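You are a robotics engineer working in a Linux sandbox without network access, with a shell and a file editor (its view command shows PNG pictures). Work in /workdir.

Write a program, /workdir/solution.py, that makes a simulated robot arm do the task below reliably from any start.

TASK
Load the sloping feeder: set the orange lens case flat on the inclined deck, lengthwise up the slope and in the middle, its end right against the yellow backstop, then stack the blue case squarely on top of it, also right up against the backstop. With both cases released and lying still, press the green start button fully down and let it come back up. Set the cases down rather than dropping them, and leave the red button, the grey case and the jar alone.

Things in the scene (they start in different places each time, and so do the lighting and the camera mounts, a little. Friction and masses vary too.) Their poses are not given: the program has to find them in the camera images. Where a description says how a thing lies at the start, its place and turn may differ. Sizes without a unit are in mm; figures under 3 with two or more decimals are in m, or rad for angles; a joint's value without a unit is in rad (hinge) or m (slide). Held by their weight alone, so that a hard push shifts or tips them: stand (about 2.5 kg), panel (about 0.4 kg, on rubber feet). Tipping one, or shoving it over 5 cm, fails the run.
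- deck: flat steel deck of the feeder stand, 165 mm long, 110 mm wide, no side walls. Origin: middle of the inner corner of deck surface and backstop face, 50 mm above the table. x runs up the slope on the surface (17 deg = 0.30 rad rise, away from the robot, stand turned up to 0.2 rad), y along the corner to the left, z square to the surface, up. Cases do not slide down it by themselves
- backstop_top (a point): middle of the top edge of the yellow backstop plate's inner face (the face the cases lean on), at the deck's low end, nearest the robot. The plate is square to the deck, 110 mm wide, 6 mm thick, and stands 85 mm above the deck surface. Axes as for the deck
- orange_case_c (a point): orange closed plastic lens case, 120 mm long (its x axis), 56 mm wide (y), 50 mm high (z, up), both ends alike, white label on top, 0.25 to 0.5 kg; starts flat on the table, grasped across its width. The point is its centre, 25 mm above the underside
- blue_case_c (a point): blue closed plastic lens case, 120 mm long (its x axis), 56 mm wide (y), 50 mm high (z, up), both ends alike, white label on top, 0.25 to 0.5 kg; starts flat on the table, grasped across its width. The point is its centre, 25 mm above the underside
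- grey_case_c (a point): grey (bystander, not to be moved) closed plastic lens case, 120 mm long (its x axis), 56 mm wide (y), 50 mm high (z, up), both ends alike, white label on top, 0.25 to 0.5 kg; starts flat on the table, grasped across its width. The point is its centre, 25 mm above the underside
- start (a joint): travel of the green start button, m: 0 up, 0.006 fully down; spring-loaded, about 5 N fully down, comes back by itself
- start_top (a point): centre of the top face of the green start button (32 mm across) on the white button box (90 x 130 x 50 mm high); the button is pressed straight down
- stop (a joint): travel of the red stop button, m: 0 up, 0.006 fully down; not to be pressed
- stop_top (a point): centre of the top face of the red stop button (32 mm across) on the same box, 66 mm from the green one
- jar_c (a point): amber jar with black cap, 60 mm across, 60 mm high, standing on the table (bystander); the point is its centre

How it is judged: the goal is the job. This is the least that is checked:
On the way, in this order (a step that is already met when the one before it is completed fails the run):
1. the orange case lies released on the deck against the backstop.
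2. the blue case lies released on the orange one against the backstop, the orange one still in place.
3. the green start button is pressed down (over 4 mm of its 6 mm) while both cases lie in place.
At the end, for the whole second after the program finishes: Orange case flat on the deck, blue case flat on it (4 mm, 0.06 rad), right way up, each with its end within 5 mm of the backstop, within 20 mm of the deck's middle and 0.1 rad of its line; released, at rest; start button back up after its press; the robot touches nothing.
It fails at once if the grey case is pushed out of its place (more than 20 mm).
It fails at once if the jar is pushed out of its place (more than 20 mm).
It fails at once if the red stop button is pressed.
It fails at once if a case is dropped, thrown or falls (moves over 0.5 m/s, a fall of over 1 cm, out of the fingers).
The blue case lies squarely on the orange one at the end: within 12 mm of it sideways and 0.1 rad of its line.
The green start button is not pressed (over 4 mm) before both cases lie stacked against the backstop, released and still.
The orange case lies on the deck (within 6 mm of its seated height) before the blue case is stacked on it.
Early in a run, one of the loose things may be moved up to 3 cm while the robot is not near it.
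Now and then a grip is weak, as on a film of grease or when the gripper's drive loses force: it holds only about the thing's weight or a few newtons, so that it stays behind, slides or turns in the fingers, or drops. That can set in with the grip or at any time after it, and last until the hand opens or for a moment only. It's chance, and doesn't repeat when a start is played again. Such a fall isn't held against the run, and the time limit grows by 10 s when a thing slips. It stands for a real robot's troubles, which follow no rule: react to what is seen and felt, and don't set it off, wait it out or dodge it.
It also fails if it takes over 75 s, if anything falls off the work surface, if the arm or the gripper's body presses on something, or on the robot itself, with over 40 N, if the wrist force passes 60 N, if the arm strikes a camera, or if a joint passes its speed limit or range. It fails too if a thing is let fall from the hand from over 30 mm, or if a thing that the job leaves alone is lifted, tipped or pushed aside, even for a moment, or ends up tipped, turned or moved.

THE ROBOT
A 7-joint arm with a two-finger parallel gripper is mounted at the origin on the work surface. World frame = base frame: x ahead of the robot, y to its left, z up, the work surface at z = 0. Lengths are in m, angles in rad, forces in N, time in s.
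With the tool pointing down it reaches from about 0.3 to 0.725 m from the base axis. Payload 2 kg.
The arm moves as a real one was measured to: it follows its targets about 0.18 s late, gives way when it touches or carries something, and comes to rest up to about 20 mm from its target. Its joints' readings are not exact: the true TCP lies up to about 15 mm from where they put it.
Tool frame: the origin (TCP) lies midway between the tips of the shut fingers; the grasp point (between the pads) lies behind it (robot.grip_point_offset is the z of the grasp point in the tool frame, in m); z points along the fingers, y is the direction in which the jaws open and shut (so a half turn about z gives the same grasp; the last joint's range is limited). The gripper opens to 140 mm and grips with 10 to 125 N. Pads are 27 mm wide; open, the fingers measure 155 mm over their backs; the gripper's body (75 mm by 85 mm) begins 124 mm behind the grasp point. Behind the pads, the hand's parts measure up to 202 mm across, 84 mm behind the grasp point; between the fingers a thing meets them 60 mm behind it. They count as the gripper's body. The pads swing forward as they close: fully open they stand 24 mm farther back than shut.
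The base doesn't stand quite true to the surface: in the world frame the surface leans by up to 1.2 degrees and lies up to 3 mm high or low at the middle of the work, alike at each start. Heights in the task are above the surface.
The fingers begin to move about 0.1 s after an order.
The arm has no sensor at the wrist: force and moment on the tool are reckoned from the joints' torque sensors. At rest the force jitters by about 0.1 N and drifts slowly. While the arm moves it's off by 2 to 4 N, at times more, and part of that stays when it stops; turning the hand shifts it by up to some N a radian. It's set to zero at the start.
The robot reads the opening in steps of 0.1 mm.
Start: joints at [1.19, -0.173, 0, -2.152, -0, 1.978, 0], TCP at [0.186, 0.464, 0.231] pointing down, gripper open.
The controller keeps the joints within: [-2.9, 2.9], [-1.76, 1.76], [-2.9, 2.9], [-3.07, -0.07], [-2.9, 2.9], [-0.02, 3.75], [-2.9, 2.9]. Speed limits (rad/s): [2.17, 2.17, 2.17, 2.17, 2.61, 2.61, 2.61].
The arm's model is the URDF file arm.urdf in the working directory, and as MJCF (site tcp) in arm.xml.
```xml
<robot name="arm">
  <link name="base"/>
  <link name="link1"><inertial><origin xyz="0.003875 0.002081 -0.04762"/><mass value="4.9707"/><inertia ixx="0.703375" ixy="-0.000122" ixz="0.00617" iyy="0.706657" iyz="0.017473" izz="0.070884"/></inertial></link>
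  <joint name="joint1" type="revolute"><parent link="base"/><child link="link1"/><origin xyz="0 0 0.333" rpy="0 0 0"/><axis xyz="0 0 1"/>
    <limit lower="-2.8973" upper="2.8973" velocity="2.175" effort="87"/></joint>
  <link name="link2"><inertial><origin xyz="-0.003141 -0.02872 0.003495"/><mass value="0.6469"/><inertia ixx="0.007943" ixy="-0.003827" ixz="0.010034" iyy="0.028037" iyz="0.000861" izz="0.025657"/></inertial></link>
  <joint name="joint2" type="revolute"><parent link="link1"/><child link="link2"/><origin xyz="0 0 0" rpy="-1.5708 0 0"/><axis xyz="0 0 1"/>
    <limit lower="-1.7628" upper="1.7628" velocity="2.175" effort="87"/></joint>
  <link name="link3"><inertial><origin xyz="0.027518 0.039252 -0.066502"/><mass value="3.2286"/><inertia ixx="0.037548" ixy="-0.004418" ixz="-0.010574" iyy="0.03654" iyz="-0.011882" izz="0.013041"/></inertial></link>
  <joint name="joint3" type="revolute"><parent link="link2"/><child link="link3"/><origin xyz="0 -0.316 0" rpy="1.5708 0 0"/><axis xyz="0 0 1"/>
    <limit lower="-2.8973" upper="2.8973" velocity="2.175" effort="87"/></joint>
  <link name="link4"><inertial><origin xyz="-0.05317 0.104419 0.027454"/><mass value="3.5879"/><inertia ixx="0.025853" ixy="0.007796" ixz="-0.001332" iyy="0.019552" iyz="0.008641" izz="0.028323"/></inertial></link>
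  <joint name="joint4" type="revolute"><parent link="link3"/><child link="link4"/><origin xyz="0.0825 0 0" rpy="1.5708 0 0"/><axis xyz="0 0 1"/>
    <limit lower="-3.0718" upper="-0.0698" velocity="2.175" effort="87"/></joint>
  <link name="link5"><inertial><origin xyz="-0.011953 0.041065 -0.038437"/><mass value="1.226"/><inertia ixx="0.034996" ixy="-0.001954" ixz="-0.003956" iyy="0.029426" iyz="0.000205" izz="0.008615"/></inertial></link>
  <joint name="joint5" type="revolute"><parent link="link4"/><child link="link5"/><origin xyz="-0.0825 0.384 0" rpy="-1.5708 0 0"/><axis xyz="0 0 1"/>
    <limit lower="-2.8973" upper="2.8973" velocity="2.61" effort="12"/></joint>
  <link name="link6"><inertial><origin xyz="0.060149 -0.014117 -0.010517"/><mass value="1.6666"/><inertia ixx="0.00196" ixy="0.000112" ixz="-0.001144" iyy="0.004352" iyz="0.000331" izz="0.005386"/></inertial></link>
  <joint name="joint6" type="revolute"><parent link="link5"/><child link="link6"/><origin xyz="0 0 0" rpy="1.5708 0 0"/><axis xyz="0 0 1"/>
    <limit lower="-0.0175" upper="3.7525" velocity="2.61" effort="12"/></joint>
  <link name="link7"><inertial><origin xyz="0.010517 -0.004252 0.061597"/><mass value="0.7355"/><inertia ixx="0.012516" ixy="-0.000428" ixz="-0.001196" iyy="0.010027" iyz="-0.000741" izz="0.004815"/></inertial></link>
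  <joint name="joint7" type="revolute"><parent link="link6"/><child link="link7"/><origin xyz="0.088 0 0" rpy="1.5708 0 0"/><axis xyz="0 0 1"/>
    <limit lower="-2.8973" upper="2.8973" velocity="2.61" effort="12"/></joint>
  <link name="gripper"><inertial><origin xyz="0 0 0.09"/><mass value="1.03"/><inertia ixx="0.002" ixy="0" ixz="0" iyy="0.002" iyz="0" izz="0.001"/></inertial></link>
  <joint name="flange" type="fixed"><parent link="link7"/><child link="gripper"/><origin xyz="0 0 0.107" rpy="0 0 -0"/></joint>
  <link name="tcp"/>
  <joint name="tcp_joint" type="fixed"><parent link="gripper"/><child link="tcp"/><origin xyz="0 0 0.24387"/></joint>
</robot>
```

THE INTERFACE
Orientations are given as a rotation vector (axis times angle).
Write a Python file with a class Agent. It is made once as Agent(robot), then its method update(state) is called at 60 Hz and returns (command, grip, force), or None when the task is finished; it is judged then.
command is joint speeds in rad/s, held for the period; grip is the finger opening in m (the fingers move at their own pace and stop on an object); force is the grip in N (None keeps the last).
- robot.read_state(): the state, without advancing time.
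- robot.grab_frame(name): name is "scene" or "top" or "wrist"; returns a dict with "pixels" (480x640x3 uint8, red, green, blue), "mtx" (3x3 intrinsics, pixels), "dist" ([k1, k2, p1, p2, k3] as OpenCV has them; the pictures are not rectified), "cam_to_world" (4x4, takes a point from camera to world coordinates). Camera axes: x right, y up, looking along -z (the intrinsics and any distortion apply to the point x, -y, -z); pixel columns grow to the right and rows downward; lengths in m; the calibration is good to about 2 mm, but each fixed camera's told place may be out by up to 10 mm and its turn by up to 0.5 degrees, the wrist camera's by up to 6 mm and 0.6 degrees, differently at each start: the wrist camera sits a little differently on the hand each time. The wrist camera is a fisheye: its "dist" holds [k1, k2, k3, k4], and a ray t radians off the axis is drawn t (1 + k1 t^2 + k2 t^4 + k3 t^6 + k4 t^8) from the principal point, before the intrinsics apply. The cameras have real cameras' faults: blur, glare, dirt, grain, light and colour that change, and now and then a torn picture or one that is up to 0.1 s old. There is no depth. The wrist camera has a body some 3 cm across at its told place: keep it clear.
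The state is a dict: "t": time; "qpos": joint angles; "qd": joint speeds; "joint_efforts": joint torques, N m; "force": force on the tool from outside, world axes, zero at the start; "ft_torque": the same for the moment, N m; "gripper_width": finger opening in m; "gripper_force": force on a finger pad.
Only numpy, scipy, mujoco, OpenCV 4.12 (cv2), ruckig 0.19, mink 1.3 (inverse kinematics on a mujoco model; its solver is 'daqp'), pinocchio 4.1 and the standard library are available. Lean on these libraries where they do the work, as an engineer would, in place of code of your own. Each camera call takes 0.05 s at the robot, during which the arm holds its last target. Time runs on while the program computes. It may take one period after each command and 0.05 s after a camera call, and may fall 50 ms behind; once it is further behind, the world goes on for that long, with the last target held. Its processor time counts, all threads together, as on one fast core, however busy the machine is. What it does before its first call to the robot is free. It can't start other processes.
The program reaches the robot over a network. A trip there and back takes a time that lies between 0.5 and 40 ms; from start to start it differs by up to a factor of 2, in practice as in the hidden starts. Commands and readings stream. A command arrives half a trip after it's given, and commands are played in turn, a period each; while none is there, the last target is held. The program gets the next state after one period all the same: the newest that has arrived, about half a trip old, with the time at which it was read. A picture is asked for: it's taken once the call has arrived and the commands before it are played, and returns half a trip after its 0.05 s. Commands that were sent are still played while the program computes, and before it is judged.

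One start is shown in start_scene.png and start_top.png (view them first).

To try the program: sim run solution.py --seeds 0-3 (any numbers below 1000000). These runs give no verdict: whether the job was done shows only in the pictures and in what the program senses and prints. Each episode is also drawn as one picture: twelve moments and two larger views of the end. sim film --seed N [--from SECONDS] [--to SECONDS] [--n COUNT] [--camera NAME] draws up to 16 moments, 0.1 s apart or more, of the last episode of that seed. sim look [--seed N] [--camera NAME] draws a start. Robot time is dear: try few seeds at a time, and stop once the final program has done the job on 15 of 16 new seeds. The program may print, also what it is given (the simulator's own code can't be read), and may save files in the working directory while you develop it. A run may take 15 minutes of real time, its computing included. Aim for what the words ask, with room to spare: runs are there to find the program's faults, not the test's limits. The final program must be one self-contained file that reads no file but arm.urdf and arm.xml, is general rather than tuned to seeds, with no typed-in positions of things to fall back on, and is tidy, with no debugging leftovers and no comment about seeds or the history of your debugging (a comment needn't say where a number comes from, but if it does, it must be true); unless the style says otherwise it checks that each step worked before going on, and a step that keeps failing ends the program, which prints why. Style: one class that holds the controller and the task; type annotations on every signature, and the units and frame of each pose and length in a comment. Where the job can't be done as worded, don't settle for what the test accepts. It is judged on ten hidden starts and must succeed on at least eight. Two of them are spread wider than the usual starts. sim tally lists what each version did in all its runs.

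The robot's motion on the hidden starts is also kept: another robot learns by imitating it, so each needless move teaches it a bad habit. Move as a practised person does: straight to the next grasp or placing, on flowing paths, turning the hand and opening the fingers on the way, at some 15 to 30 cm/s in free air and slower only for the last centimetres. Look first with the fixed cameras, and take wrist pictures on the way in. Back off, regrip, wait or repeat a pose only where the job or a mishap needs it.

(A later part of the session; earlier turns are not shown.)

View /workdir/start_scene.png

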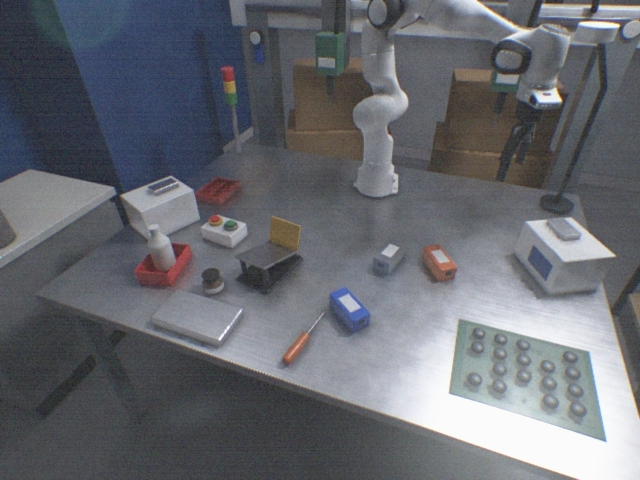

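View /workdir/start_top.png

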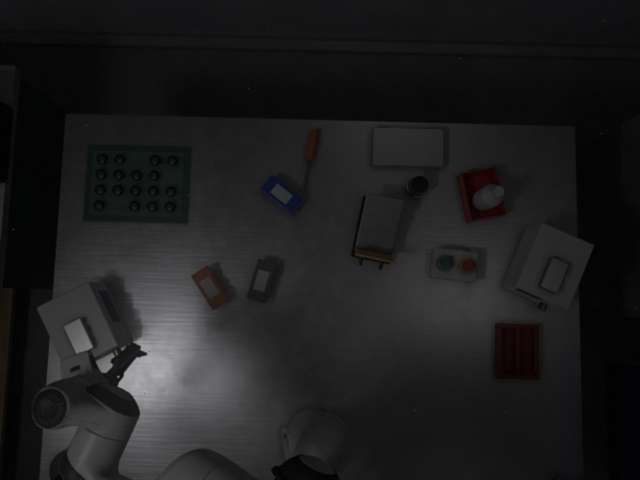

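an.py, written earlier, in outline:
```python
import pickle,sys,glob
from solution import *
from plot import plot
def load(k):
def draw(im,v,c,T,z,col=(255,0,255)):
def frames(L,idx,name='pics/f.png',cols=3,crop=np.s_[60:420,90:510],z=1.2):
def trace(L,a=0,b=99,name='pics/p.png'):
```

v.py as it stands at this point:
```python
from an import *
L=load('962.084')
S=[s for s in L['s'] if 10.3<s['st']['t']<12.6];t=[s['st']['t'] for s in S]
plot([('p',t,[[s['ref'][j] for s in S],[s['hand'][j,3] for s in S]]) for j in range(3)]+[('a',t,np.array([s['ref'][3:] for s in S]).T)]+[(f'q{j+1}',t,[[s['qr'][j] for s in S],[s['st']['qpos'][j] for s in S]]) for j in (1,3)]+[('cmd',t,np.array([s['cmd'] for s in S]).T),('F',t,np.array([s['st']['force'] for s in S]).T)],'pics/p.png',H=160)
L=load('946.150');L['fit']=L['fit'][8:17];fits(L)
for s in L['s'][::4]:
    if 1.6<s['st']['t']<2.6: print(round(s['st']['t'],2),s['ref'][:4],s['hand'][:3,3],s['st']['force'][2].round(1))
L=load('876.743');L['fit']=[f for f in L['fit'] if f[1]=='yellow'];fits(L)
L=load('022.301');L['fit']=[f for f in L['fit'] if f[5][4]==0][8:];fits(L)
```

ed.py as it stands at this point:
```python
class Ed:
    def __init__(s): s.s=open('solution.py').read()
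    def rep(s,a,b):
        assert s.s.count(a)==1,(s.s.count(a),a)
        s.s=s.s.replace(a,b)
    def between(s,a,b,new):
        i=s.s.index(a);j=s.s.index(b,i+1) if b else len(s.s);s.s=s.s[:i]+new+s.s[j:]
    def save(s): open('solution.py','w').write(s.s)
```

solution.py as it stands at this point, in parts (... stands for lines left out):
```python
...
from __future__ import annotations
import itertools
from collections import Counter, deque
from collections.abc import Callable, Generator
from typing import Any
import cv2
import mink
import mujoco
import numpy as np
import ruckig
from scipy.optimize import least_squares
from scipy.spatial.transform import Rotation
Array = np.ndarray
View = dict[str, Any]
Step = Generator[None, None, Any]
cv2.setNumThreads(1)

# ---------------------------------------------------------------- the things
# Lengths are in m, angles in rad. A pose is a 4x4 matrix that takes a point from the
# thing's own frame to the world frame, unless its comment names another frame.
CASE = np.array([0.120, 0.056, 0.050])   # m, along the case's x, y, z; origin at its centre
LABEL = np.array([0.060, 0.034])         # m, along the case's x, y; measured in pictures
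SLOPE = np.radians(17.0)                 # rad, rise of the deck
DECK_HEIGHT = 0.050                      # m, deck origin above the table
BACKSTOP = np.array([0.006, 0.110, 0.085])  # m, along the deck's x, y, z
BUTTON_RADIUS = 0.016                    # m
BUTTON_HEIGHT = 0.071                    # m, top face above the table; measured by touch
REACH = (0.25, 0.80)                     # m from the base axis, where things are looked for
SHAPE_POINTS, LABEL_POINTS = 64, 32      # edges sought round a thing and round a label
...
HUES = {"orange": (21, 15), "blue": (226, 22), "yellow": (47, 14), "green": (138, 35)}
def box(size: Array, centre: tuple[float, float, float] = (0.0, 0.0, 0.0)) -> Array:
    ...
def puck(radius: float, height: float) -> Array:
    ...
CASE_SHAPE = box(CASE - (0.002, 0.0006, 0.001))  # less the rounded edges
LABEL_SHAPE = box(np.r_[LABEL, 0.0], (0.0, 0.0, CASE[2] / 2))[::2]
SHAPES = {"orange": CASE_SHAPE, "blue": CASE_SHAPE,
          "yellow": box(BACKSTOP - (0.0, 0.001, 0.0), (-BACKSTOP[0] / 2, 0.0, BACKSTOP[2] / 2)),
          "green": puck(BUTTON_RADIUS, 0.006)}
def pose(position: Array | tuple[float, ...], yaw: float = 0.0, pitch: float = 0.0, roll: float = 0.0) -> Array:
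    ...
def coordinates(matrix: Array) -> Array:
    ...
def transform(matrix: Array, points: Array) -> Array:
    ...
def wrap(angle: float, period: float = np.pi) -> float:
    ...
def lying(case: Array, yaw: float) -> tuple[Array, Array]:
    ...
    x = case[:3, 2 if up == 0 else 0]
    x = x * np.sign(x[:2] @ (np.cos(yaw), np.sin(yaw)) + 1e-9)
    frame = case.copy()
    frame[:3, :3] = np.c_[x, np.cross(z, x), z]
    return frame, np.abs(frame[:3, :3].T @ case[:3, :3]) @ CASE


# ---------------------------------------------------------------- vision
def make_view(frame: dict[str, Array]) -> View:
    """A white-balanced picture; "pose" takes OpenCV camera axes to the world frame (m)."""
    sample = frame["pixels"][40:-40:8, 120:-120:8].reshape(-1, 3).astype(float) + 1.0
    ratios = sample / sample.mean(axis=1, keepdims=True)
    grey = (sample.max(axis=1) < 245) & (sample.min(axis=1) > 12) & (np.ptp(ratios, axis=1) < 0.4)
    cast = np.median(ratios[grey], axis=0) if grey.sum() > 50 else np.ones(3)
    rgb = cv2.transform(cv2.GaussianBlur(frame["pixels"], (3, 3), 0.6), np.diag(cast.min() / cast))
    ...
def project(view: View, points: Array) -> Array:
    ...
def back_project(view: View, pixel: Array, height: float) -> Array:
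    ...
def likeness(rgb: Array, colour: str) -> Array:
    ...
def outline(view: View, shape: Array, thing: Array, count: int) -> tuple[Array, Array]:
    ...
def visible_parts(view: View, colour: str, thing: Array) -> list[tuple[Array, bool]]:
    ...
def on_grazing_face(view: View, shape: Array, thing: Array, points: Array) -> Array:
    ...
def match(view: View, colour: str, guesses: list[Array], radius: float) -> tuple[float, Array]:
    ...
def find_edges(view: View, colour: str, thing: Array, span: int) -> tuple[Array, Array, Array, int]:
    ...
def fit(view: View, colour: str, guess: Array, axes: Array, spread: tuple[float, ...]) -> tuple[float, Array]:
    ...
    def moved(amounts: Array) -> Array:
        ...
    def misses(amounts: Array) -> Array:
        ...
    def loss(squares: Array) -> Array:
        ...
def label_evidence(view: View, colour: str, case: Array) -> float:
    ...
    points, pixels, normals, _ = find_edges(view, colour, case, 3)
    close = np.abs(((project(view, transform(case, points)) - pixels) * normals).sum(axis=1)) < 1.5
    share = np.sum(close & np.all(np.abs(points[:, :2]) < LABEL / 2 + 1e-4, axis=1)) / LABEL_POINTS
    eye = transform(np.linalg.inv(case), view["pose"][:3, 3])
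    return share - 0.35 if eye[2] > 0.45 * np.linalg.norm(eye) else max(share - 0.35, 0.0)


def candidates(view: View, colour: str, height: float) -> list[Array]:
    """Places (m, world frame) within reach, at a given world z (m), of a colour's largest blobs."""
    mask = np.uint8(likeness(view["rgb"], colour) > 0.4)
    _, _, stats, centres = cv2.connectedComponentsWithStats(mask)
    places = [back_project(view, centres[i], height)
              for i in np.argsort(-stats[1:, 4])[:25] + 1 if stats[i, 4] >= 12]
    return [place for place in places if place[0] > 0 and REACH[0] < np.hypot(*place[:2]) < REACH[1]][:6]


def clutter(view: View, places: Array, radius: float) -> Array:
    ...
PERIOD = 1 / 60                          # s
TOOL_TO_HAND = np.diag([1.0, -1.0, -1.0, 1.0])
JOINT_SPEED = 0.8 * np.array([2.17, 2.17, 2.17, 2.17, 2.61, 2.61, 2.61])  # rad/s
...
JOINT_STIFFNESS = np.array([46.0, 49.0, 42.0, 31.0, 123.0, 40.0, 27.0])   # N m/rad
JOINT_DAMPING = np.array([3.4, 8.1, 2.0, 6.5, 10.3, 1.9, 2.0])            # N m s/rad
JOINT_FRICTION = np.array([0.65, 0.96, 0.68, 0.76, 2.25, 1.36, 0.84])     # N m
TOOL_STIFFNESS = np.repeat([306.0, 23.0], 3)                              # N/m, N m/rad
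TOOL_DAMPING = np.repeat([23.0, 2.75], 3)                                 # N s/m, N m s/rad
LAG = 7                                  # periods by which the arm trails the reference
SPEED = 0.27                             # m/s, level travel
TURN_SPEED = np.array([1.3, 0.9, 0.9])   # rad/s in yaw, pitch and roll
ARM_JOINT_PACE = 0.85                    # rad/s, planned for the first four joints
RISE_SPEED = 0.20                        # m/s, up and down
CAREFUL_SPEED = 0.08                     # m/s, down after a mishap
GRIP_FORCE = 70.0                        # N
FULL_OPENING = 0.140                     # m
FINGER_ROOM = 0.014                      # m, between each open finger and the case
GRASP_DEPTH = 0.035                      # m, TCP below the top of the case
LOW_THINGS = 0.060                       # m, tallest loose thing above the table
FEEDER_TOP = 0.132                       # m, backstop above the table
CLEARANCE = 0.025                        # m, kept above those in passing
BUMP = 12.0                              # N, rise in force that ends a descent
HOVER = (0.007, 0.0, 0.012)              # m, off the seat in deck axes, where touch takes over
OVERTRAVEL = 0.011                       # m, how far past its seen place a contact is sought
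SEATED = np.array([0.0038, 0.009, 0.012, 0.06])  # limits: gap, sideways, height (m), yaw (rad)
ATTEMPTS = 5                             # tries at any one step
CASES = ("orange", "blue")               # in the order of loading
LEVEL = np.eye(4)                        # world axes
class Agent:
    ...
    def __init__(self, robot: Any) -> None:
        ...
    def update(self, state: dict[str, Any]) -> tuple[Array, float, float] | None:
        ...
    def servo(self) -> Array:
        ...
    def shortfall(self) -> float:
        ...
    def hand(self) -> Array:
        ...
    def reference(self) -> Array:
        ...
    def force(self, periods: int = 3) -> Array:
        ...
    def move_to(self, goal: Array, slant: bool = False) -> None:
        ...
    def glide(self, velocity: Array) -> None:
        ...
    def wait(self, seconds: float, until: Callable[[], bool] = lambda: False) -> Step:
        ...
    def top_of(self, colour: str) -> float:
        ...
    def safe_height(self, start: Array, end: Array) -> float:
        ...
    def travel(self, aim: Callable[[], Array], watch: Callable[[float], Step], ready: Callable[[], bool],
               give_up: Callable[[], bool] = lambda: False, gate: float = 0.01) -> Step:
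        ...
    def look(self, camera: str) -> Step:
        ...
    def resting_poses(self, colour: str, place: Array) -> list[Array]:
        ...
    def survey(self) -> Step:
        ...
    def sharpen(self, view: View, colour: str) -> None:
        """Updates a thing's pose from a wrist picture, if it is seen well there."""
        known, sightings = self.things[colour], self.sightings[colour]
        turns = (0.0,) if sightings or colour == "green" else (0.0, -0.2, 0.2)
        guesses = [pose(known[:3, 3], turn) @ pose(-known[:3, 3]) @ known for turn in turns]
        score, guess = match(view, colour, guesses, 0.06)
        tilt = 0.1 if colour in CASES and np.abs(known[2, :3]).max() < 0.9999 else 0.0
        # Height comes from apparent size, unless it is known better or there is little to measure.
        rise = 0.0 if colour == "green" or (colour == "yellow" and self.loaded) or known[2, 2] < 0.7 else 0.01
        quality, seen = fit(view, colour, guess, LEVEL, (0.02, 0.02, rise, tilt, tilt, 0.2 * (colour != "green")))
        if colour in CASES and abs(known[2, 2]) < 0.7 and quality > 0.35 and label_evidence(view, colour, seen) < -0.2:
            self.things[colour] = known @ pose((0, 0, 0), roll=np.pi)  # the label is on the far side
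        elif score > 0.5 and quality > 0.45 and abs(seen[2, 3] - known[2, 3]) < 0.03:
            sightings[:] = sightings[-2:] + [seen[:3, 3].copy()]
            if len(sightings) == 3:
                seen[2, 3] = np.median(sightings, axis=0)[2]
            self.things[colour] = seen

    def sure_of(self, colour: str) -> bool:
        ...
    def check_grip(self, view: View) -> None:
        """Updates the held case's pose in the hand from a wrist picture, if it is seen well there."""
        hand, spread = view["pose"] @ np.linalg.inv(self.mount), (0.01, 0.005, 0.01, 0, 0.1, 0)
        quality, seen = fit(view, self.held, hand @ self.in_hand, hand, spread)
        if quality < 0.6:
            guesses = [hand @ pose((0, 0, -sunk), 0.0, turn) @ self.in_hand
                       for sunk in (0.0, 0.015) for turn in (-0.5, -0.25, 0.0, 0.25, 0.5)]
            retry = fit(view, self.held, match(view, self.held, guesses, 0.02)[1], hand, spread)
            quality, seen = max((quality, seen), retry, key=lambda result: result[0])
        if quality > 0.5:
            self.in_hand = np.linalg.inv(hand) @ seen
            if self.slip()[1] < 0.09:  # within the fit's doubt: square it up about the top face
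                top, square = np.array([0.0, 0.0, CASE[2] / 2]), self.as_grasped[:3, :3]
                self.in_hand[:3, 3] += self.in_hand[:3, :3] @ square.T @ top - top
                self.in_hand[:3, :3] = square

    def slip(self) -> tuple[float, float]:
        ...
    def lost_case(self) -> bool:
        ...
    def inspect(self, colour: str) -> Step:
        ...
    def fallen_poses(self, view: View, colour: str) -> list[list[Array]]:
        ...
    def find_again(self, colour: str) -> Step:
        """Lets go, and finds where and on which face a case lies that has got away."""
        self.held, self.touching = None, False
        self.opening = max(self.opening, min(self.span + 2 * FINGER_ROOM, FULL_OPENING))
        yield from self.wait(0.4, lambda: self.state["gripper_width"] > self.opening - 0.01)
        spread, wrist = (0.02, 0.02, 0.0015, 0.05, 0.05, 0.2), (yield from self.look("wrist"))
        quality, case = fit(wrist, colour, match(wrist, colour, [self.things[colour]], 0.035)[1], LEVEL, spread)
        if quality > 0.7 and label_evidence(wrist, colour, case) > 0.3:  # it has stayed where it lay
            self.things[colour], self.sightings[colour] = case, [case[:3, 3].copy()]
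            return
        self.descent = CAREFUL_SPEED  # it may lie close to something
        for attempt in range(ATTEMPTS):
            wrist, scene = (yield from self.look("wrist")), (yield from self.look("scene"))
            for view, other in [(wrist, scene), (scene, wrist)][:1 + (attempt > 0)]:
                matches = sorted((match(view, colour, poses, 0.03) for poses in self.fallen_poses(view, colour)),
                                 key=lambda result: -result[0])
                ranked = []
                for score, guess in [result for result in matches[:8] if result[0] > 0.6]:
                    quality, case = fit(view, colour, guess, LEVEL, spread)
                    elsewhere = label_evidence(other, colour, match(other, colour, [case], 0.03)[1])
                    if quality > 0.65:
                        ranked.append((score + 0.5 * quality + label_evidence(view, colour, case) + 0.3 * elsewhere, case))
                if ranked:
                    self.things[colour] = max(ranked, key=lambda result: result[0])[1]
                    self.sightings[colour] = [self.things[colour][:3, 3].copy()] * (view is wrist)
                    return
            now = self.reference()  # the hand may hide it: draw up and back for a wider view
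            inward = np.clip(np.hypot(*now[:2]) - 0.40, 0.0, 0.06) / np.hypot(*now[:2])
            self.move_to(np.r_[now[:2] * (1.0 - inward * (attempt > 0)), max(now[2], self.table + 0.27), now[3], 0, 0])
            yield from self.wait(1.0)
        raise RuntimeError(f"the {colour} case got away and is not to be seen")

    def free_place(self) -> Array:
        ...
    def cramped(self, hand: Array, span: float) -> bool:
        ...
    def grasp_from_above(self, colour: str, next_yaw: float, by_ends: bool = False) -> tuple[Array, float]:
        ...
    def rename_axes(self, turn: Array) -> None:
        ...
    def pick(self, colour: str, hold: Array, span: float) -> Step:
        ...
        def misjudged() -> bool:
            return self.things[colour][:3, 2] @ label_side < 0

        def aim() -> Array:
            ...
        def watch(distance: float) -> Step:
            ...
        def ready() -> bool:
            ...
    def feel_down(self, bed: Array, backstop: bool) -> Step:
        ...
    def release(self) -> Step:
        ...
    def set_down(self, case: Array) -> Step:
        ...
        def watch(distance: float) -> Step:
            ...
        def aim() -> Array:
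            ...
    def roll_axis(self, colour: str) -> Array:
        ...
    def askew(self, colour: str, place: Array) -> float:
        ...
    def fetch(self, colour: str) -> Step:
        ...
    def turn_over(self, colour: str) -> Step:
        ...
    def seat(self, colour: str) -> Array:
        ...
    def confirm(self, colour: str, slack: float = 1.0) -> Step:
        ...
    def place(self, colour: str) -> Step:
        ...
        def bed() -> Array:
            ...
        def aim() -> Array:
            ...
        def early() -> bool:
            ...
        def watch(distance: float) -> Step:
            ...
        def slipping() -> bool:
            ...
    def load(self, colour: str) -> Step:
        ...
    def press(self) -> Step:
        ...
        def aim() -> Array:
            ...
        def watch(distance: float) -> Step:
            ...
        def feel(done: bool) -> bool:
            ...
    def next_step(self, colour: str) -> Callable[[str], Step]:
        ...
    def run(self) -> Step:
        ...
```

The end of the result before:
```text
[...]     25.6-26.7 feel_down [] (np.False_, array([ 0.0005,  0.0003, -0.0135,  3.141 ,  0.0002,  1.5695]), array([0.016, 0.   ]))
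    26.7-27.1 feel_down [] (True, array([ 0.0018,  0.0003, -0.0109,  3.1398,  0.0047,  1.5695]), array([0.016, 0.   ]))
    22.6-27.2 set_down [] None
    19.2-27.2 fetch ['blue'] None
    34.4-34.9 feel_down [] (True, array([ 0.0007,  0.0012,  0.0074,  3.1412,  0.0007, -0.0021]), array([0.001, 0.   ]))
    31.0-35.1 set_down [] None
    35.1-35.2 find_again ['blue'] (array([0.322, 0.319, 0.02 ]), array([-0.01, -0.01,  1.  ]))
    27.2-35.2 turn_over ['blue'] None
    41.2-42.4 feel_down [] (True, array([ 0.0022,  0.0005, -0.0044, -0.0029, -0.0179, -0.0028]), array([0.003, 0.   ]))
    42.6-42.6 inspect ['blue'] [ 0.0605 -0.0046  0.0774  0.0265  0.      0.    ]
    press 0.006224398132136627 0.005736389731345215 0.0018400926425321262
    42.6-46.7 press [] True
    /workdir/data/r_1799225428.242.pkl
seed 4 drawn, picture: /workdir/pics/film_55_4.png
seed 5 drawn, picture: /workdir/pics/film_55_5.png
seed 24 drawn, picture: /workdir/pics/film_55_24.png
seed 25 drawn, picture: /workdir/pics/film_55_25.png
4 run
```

```bash
cd /workdir; cat > v.py <<'E'
from an import *
def near(L,t): return min(range(len(L['f'])),key=lambda i:abs(L['f'][i][2]['t']-t)+(L['f'][i][0]!='wrist'))
L=load('405.129');frames(L,[near(L,t) for t in(5.6,8.7,9.4,11.2,14.9,27.6,28.8,29.7,33)],'pics/f.png')
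for s in L['s'][::20]:
    if s['st']['t']>26.5: print(round(s['st']['t'],1),s['ref'].round(2),s['st']['qpos'].round(2),s['things']['orange'][2,:3].round(2))
L=load('219.103');trace(L,2.5,8);L['fit']=[f for f in L['fit'] if 3<L['f'][f[0]][2]['t']<4.7];fits(L)
E
python v.py
```

View /workdir/pics/f.png

View /workdir/pics/p.png

View /workdir/pics/film_55_24.png

```text
26.8 [ 0.38  0.25  0.01 -0.99  0.79 -0.  ] [ 0.14  0.35  0.   -2.26  0.8   2.05  0.54] [-0.  0. -1.]
27.1 [ 0.38  0.25 -0.01 -0.99  0.79 -0.  ] [ 0.14  0.37  0.   -2.25  0.81  2.06  0.53] [-0.  0. -1.]
27.8 [ 0.38  0.25 -0.01 -0.99  0.79 -0.  ] [ 0.14  0.41  0.   -2.24  0.83  2.07  0.5 ] [-0.04  0.99 -0.11]
28.1 [ 0.38  0.25  0.05 -0.99  0.78  0.  ] [ 0.14  0.32  0.   -2.24  0.79  2.01  0.57] [-0.04  0.99 -0.11]
28.5 [ 0.38  0.25  0.08 -1.01  0.64  0.01] [ 0.16  0.12 -0.   -2.33  0.72  2.01  0.7 ] [-0.04  0.99 -0.12]
29.0 [ 0.38  0.24  0.08 -1.02  0.3   0.02] [ 0.33 -0.05  0.   -2.46  0.53  2.26  0.98] [-0.05  1.   -0.04]
29.4 [ 0.39  0.24  0.08 -1.03 -0.14  0.02] [ 0.57 -0.13  0.   -2.54 -0.04  2.43  1.63] [ 0.    1.   -0.02]
30.2 [ 0.39  0.24  0.08 -1.03 -0.58  0.01] [ 0.83  0.05  0.   -2.38 -0.6   2.18  2.28] [ 0.02 -1.   -0.09]
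30.7 [ 0.39  0.24  0.08 -1.04 -0.68  0.01] [ 0.96  0.12  0.   -2.31 -0.69  2.02  2.44] [ 0.03 -1.   -0.05]
31.1 [ 0.39  0.24  0.08 -1.05 -0.53 -0.01] [ 0.89  0.1  -0.02 -2.31 -0.63  2.08  2.34] [ 0.05 -1.    0.01]
31.6 [ 0.39  0.24  0.08 -1.06 -0.14 -0.02] [ 0.7  -0.04 -0.01 -2.42 -0.32  2.29  1.97] [ 0.03 -0.99 -0.1 ]
32.1 [ 0.39  0.25  0.08 -1.06  0.25 -0.02] [ 0.48 -0.07 -0.01 -2.45  0.21  2.35  1.38] [ 0.01 -1.   -0.04]
32.5 [ 0.39  0.25  0.08 -1.05  0.59 -0.02] [ 0.26  0.05 -0.   -2.36  0.61  2.15  0.89] [-0.   -1.   -0.01]
32.9 [ 0.39  0.25  0.05 -1.03  0.72 -0.01] [ 0.16  0.2   0.01 -2.3   0.75  2.05  0.68] [-0.   -1.   -0.01]
33.3 [ 0.39  0.25  0.02 -1.03  0.7  -0.  ] [ 0.16  0.26  0.01 -2.31  0.78  2.11  0.63] [-0.   -1.   -0.01]
33.6 [ 0.38  0.25  0.   -1.02  0.69  0.  ] [ 0.18  0.3   0.01 -2.31  0.8   2.16  0.6 ] [-0.   -1.   -0.01]
34.1 [ 0.38  0.25  0.02 -1.02  0.69  0.  ] [ 0.18  0.29  0.01 -2.32  0.8   2.16  0.6 ] [-0.   -1.   -0.01]
34.5 [ 0.39  0.25  0.09 -1.02  0.66  0.  ] [ 0.18  0.15 -0.   -2.32  0.72  2.06  0.72] [-0.   -1.   -0.01]
35.0 [ 0.39  0.24  0.09 -1.02  0.41  0.  ] [ 0.27 -0.01 -0.   -2.4   0.57  2.15  0.91] [-0.   -1.   -0.01]
35.4 [ 0.39  0.24  0.1  -1.02  0.03  0.  ] [ 0.47 -0.14  0.   -2.48  0.18  2.31  1.38] [-0.   -1.   -0.01]
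35.9 [ 0.39  0.24  0.1  -1.02 -0.42  0.  ] [ 0.73 -0.1   0.   -2.44 -0.4   2.24  2.03] [-0.   -1.   -0.01]
36.4 [ 0.39  0.23  0.11 -1.03 -0.74  0.  ] [ 0.93  0.08  0.   -2.31 -0.67  2.    2.38] [-0.   -1.   -0.01]
36.8 [ 0.39  0.23  0.11 -1.03 -1.11  0.  ] [ 1.1   0.34 -0.   -2.13 -0.82  1.7   2.59] [-0.   -1.   -0.01]
37.3 [ 0.39  0.23  0.12 -0.85 -1.28  0.09] [ 1.23  0.44 -0.   -2.16 -0.95  1.58  2.69] [-0.   -1.   -0.01]
10 3.48 orange 0.85 [ 0.4475  0.2048  0.023   2.8703  0.0156 -0.0019] [-0.0021  0.0047  0.0062  0.0136]
11 4.08 orange 0.68 [ 0.4481  0.2048  0.0246 -0.2709 -0.044   0.0007] [-0.0023  0.0041 -0.0315 -0.0429]
12 4.56 orange 1.00 [ 0.4489  0.2052  0.024  -0.2686 -0.006   0.0401] [-0.0013  0.0051 -0.051  -0.0038]
```

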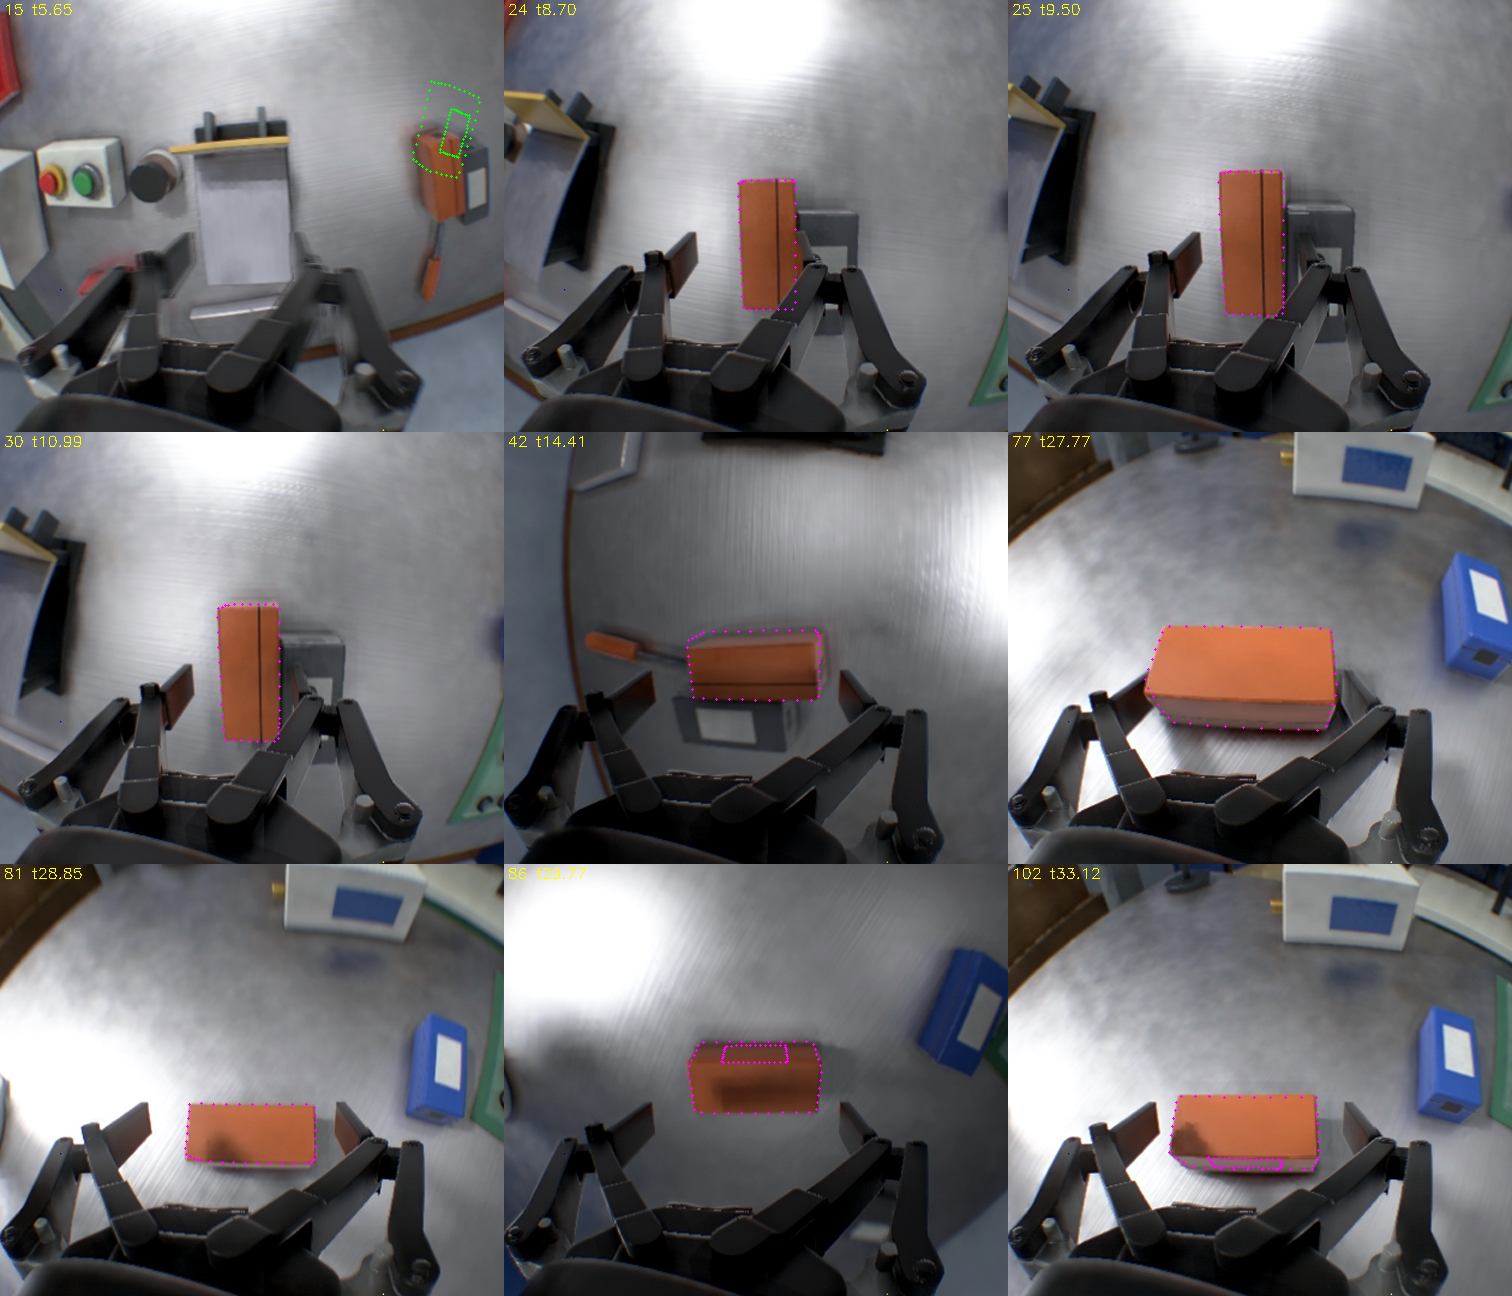

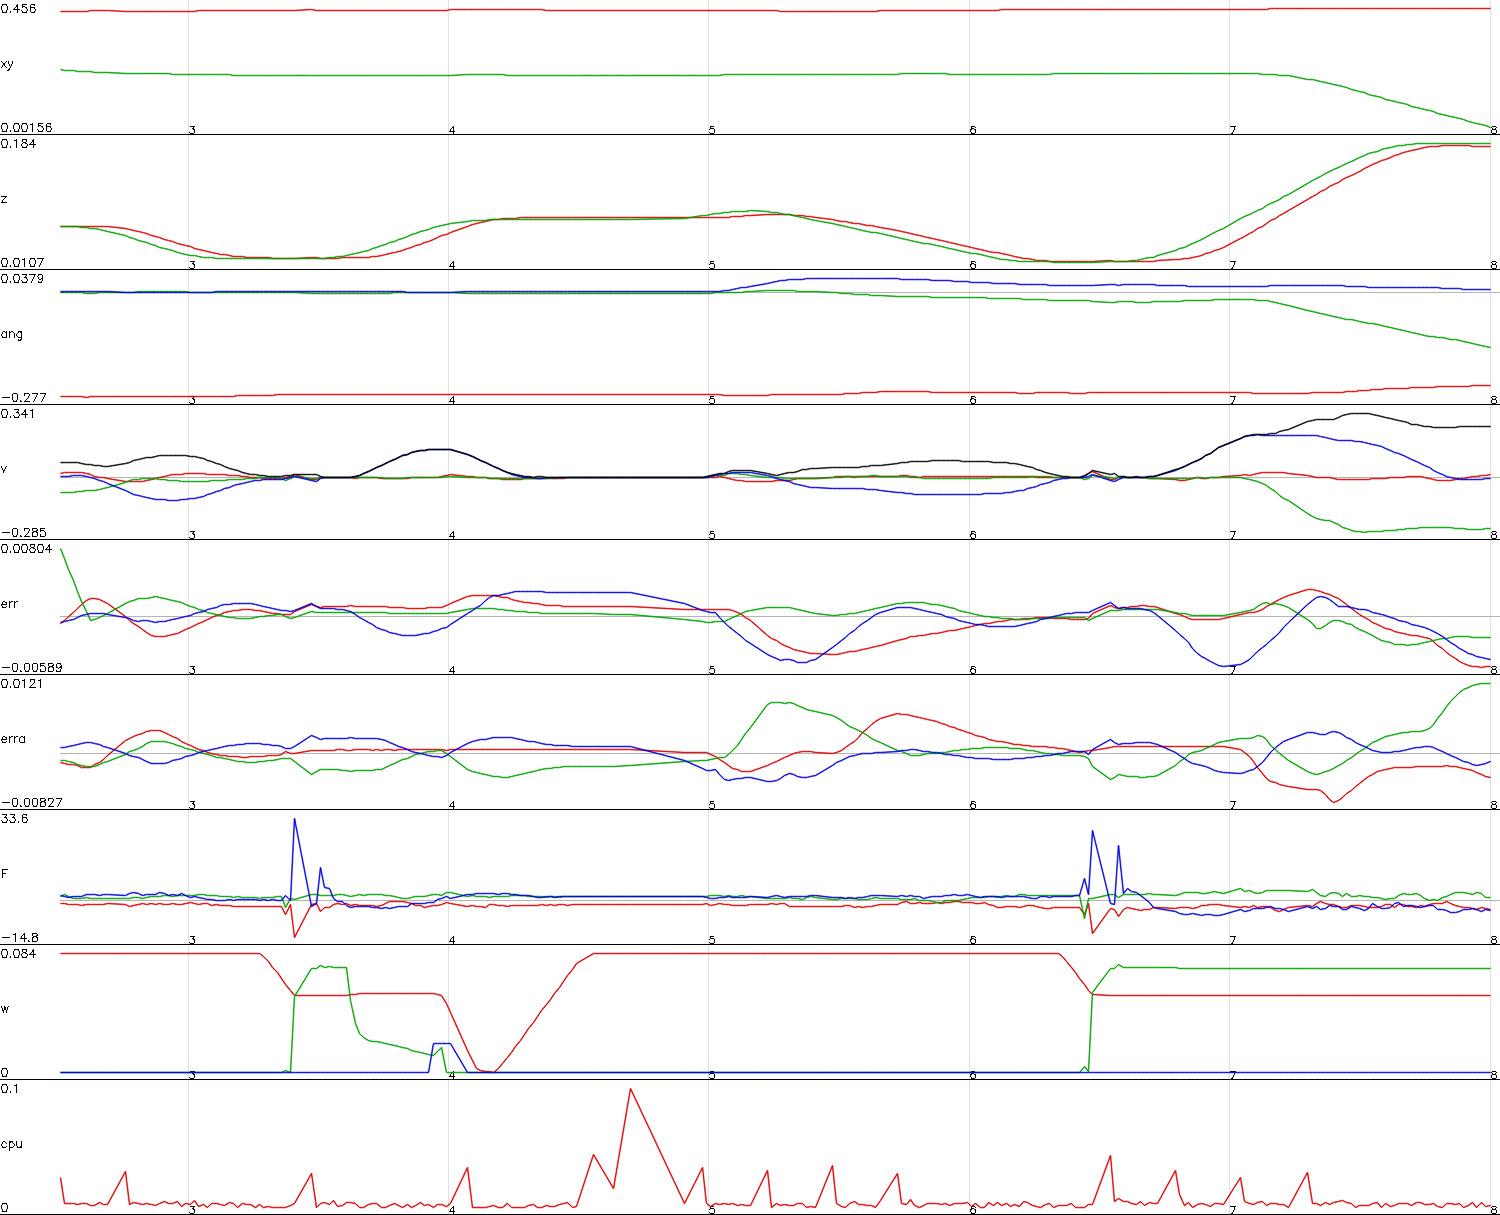

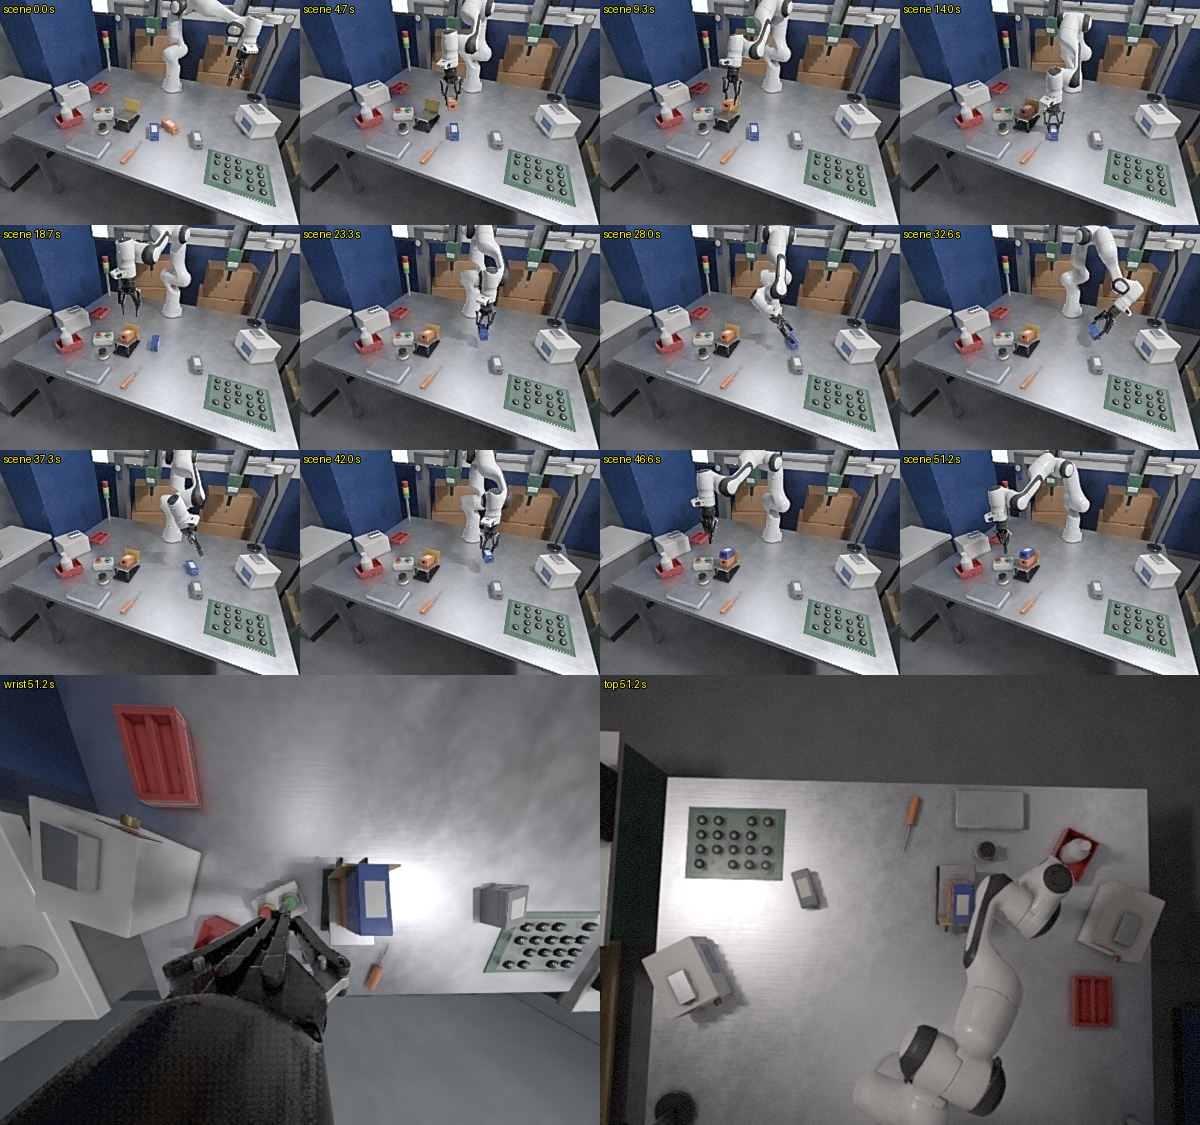

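```bash
cd /workdir; python - <<'E'
from ed import Ed
e=Ed()
e.rep('SLOPE = np.radians','SEAM = 0.009                             # m, the lid\'s dark seam above the centre; measured in pictures\nSLOPE = np.radians')
e.rep('''def candidates(''','''def seam_evidence(view: View, case: Array) -> float:
    """Positive if the lid's seam is found on the side that a case's pose turns to the camera,
    negative if that face is plain, and 0 if the picture cannot tell."""
    eye = transform(np.linalg.inv(case), view["pose"][:3, 3])
    if abs(eye[1]) < 0.6 * np.linalg.norm(eye):
        return 0.0
    side = np.copysign(CASE[1] / 2, eye[1])
    grid = np.array([(x, side, SEAM + z) for z in np.linspace(-0.009, 0.009, 19) for x in np.linspace(-0.04, 0.04, 9)])
    pixels = np.float32(project(view, transform(case, grid)).reshape(19, 9, 2))
    shade = cv2.remap(view["rgb"], pixels, None, cv2.INTER_LINEAR).max(axis=2) + 1.0
    dips = 1.0 - shade[4:-4] / np.minimum(shade[:-8], shade[8:])
    return float(np.clip(5.0 * (np.median(dips.max(axis=0)) - 0.08), -0.35, 0.5))


def markings(view: View, colour: str, case: Array) -> float:
    """How well the label and the seam bear out the face on which a case's pose has it lie."""
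    return label_evidence(view, colour, case) + seam_evidence(view, case)


def candidates(''')
e.rep('''# ---------------------------------------------------------------- vision
''','''def levelled(case: Array) -> Array:
    """A case's pose (world frame), made to lie flat if its tilt is within the doubt of a fit."""
    frame = lying(case, 0.0)[0]
    if frame[2, 2] < np.cos(0.12):
        return case
    return pose(frame[:3, 3], coordinates(frame)[3]) @ np.linalg.inv(frame) @ case


# ---------------------------------------------------------------- vision
''')
e.between('        if colour in CASES and abs(known[2, 2]) < 0.7','            sightings[:] =','''        if colour in CASES and known[2, 2] < 0.7 and quality > 0.35:  # fallen over: is the face right?
            rolls = [seen @ pose((0, 0, 0), roll=k * np.pi / 2) for k in range(4)]
            best = int(np.argmax([markings(view, colour, case) + 0.25 * (case is rolls[0]) for case in rolls]))
            if best:
                self.things[colour] = known @ pose((0, 0, 0), roll=best * np.pi / 2)
                return
        if score > 0.5 and quality > 0.45 and abs(seen[2, 3] - known[2, 3]) < 0.03:
''')
e.rep('.max() < 0.9999','.max() < np.cos(0.1)')
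e.rep('@ label_side < 0\n','@ label_side < 0.5\n')
e.rep('''        hand, spread = view["pose"] @ np.linalg.inv(self.mount), (0.01, 0.005, 0.01, 0, 0.1, 0)
''','''        hand = view["pose"] @ np.linalg.inv(self.mount)
        labelled = len(visible_parts(view, self.held, hand @ self.in_hand)) > 1  # without it, tilt does not show
        spread = (0.01, 0.005, 0.01, 0, 0.1 * labelled, 0)
''')
e.rep('        if quality < 0.6:\n','        if quality < 0.6 and labelled:\n')
e.rep('self.things[colour], self.sightings[colour] = case, [case[:3, 3].copy()]','self.things[colour], self.sightings[colour] = levelled(case), [case[:3, 3].copy()]')
e.rep('self.things[colour] = max(ranked, key=lambda result: result[0])[1]','self.things[colour] = levelled(max(ranked, key=lambda result: result[0])[1])')
e.rep('0.5 * quality + label_evidence(view, colour, case)','0.5 * quality + markings(view, colour, case)')
e.save()
E
cat > v.py <<'E'
from an import *
L=load('219.103');v=make_view(L['f'][12][1]);T=[f for f in L['fit'] if f[0]==12][0][4];print(label_evidence(v,'orange',T),[ (f[0],f[2]['t']) for f in L['f'][11:16]])
for key in ['405.129','432.288','428.242','376.804']:
  L=load(key);n=0
  for k,c,g,q,T,sp in L['fit']:
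    if c in CASES and L['f'][k][0]=='wrist' and T[2,2]<.7 and q>.5 and sp[0]==.02:
        n+=1
        if n%4: continue
        v=make_view(L['f'][k][1]);R=[T@pose((0,0,0),roll=i*np.pi/2) for i in range(4)]
        print(key,k,round(L['f'][k][2]['t'],1),T[2,:3].round(0),np.round([seam_evidence(v,r) for r in R],2),np.round([label_evidence(v,c,r) for r in R],2))
E
python v.py
```

```text
0.15000000000000002 [('wrist', 4.075), ('wrist', 4.5583), ('wrist', 4.6333), ('scene', 4.7), ('wrist', 4.975)]
405.129 21 8.0 [-0. -1. -0.] [ 0.13  0.   -0.35  0.  ] [ 0.   -0.29  0.    0.  ]
405.129 25 9.5 [-0. -1. -0.] [ 0.5   0.   -0.35  0.  ] [ 0.   -0.35  0.    0.  ]
405.129 31 11.8 [ 0.  1. -0.] [-0.35  0.    0.5   0.  ] [ 0.    0.    0.   -0.35]
405.129 37 13.4 [ 0. -0. -1.] [ 0.    0.5   0.   -0.35] [ 0.    0.   -0.35  0.  ]
405.129 41 14.2 [ 0.  0. -1.] [ 0.    0.5   0.   -0.35] [ 0.    0.   -0.35  0.  ]
405.129 53 20.9 [-0.  0. -1.] [ 0.    0.5   0.   -0.35] [ 0.    0.   -0.35  0.  ]
405.129 57 21.6 [-0.  0. -1.] [-0.35  0.11 -0.35 -0.35] [ 0.    0.   -0.35 -0.35]
405.129 79 28.5 [-0.  1. -0.] [-0.35  0.   -0.35  0.  ] [ 0.    0.    0.   -0.35]
405.129 83 29.2 [ 0.  1. -0.] [-0.35  0.   -0.35  0.  ] [ 0.    0.    0.   -0.35]
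405.129 87 30.2 [ 0. -1. -0.] [-0.35 -0.35 -0.35 -0.33] [ 0.   -0.35 -0.35  0.  ]
405.129 94 31.4 [ 0. -1. -0.] [-0.35 -0.35 -0.35 -0.35] [ 0.   -0.35 -0.35  0.  ]
405.129 98 32.2 [-0. -1. -0.] [-0.35  0.   -0.35  0.  ] [ 0.   -0.35  0.    0.  ]
432.288 53 19.6 [0. 1. 0.] [-0.35  0.   -0.01  0.  ] [ 0.    0.    0.   -0.32]
432.288 57 20.6 [0. 1. 0.] [-0.35  0.    0.5   0.  ] [ 0.    0.    0.   -0.35]
432.288 67 26.0 [ 0.  1. -0.] [-0.35  0.    0.3   0.  ] [ 0.    0.    0.   -0.35]
432.288 74 27.3 [ 0.  1. -0.] [-0.35  0.   -0.17  0.  ] [ 0.    0.    0.   -0.35]
432.288 80 28.6 [ 0. -1.  0.] [-0.09 -0.35 -0.35 -0.35] [ 0.   -0.35 -0.35  0.  ]
432.288 84 29.3 [ 0. -1.  0.] [ 0.23  0.   -0.35  0.  ] [ 0.   -0.32  0.    0.  ]
432.288 88 30.1 [ 0. -1.  0.] [-0.15  0.   -0.26  0.  ] [ 0.   -0.35  0.    0.  ]
428.242 57 20.5 [-0.  1. -0.] [ 0.1   0.   -0.35  0.  ] [ 0.    0.    0.   -0.35]
428.242 61 21.5 [-0.  1. -0.] [ 0.5   0.   -0.35  0.  ] [ 0.    0.    0.   -0.35]
428.242 71 28.2 [-0.  1.  0.] [ 0.5   0.   -0.34  0.  ] [ 0.    0.    0.   -0.35]
428.242 75 28.9 [-0.  1.  0.] [ 0.5   0.   -0.35  0.  ] [ 0.15  0.    0.   -0.35]
376.804 22 8.2 [-0.  1. -0.] [-0.35  0.   -0.35  0.  ] [ 0.    0.    0.   -0.35]
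376.804 26 9.2 [ 0.  1. -0.] [-0.35  0.   -0.35  0.  ] [ 0.    0.    0.   -0.35]
376.804 41 14.2 [-0. -0. -1.] [ 0.   -0.35  0.   -0.35] [ 0.    0.   -0.35  0.  ]
```

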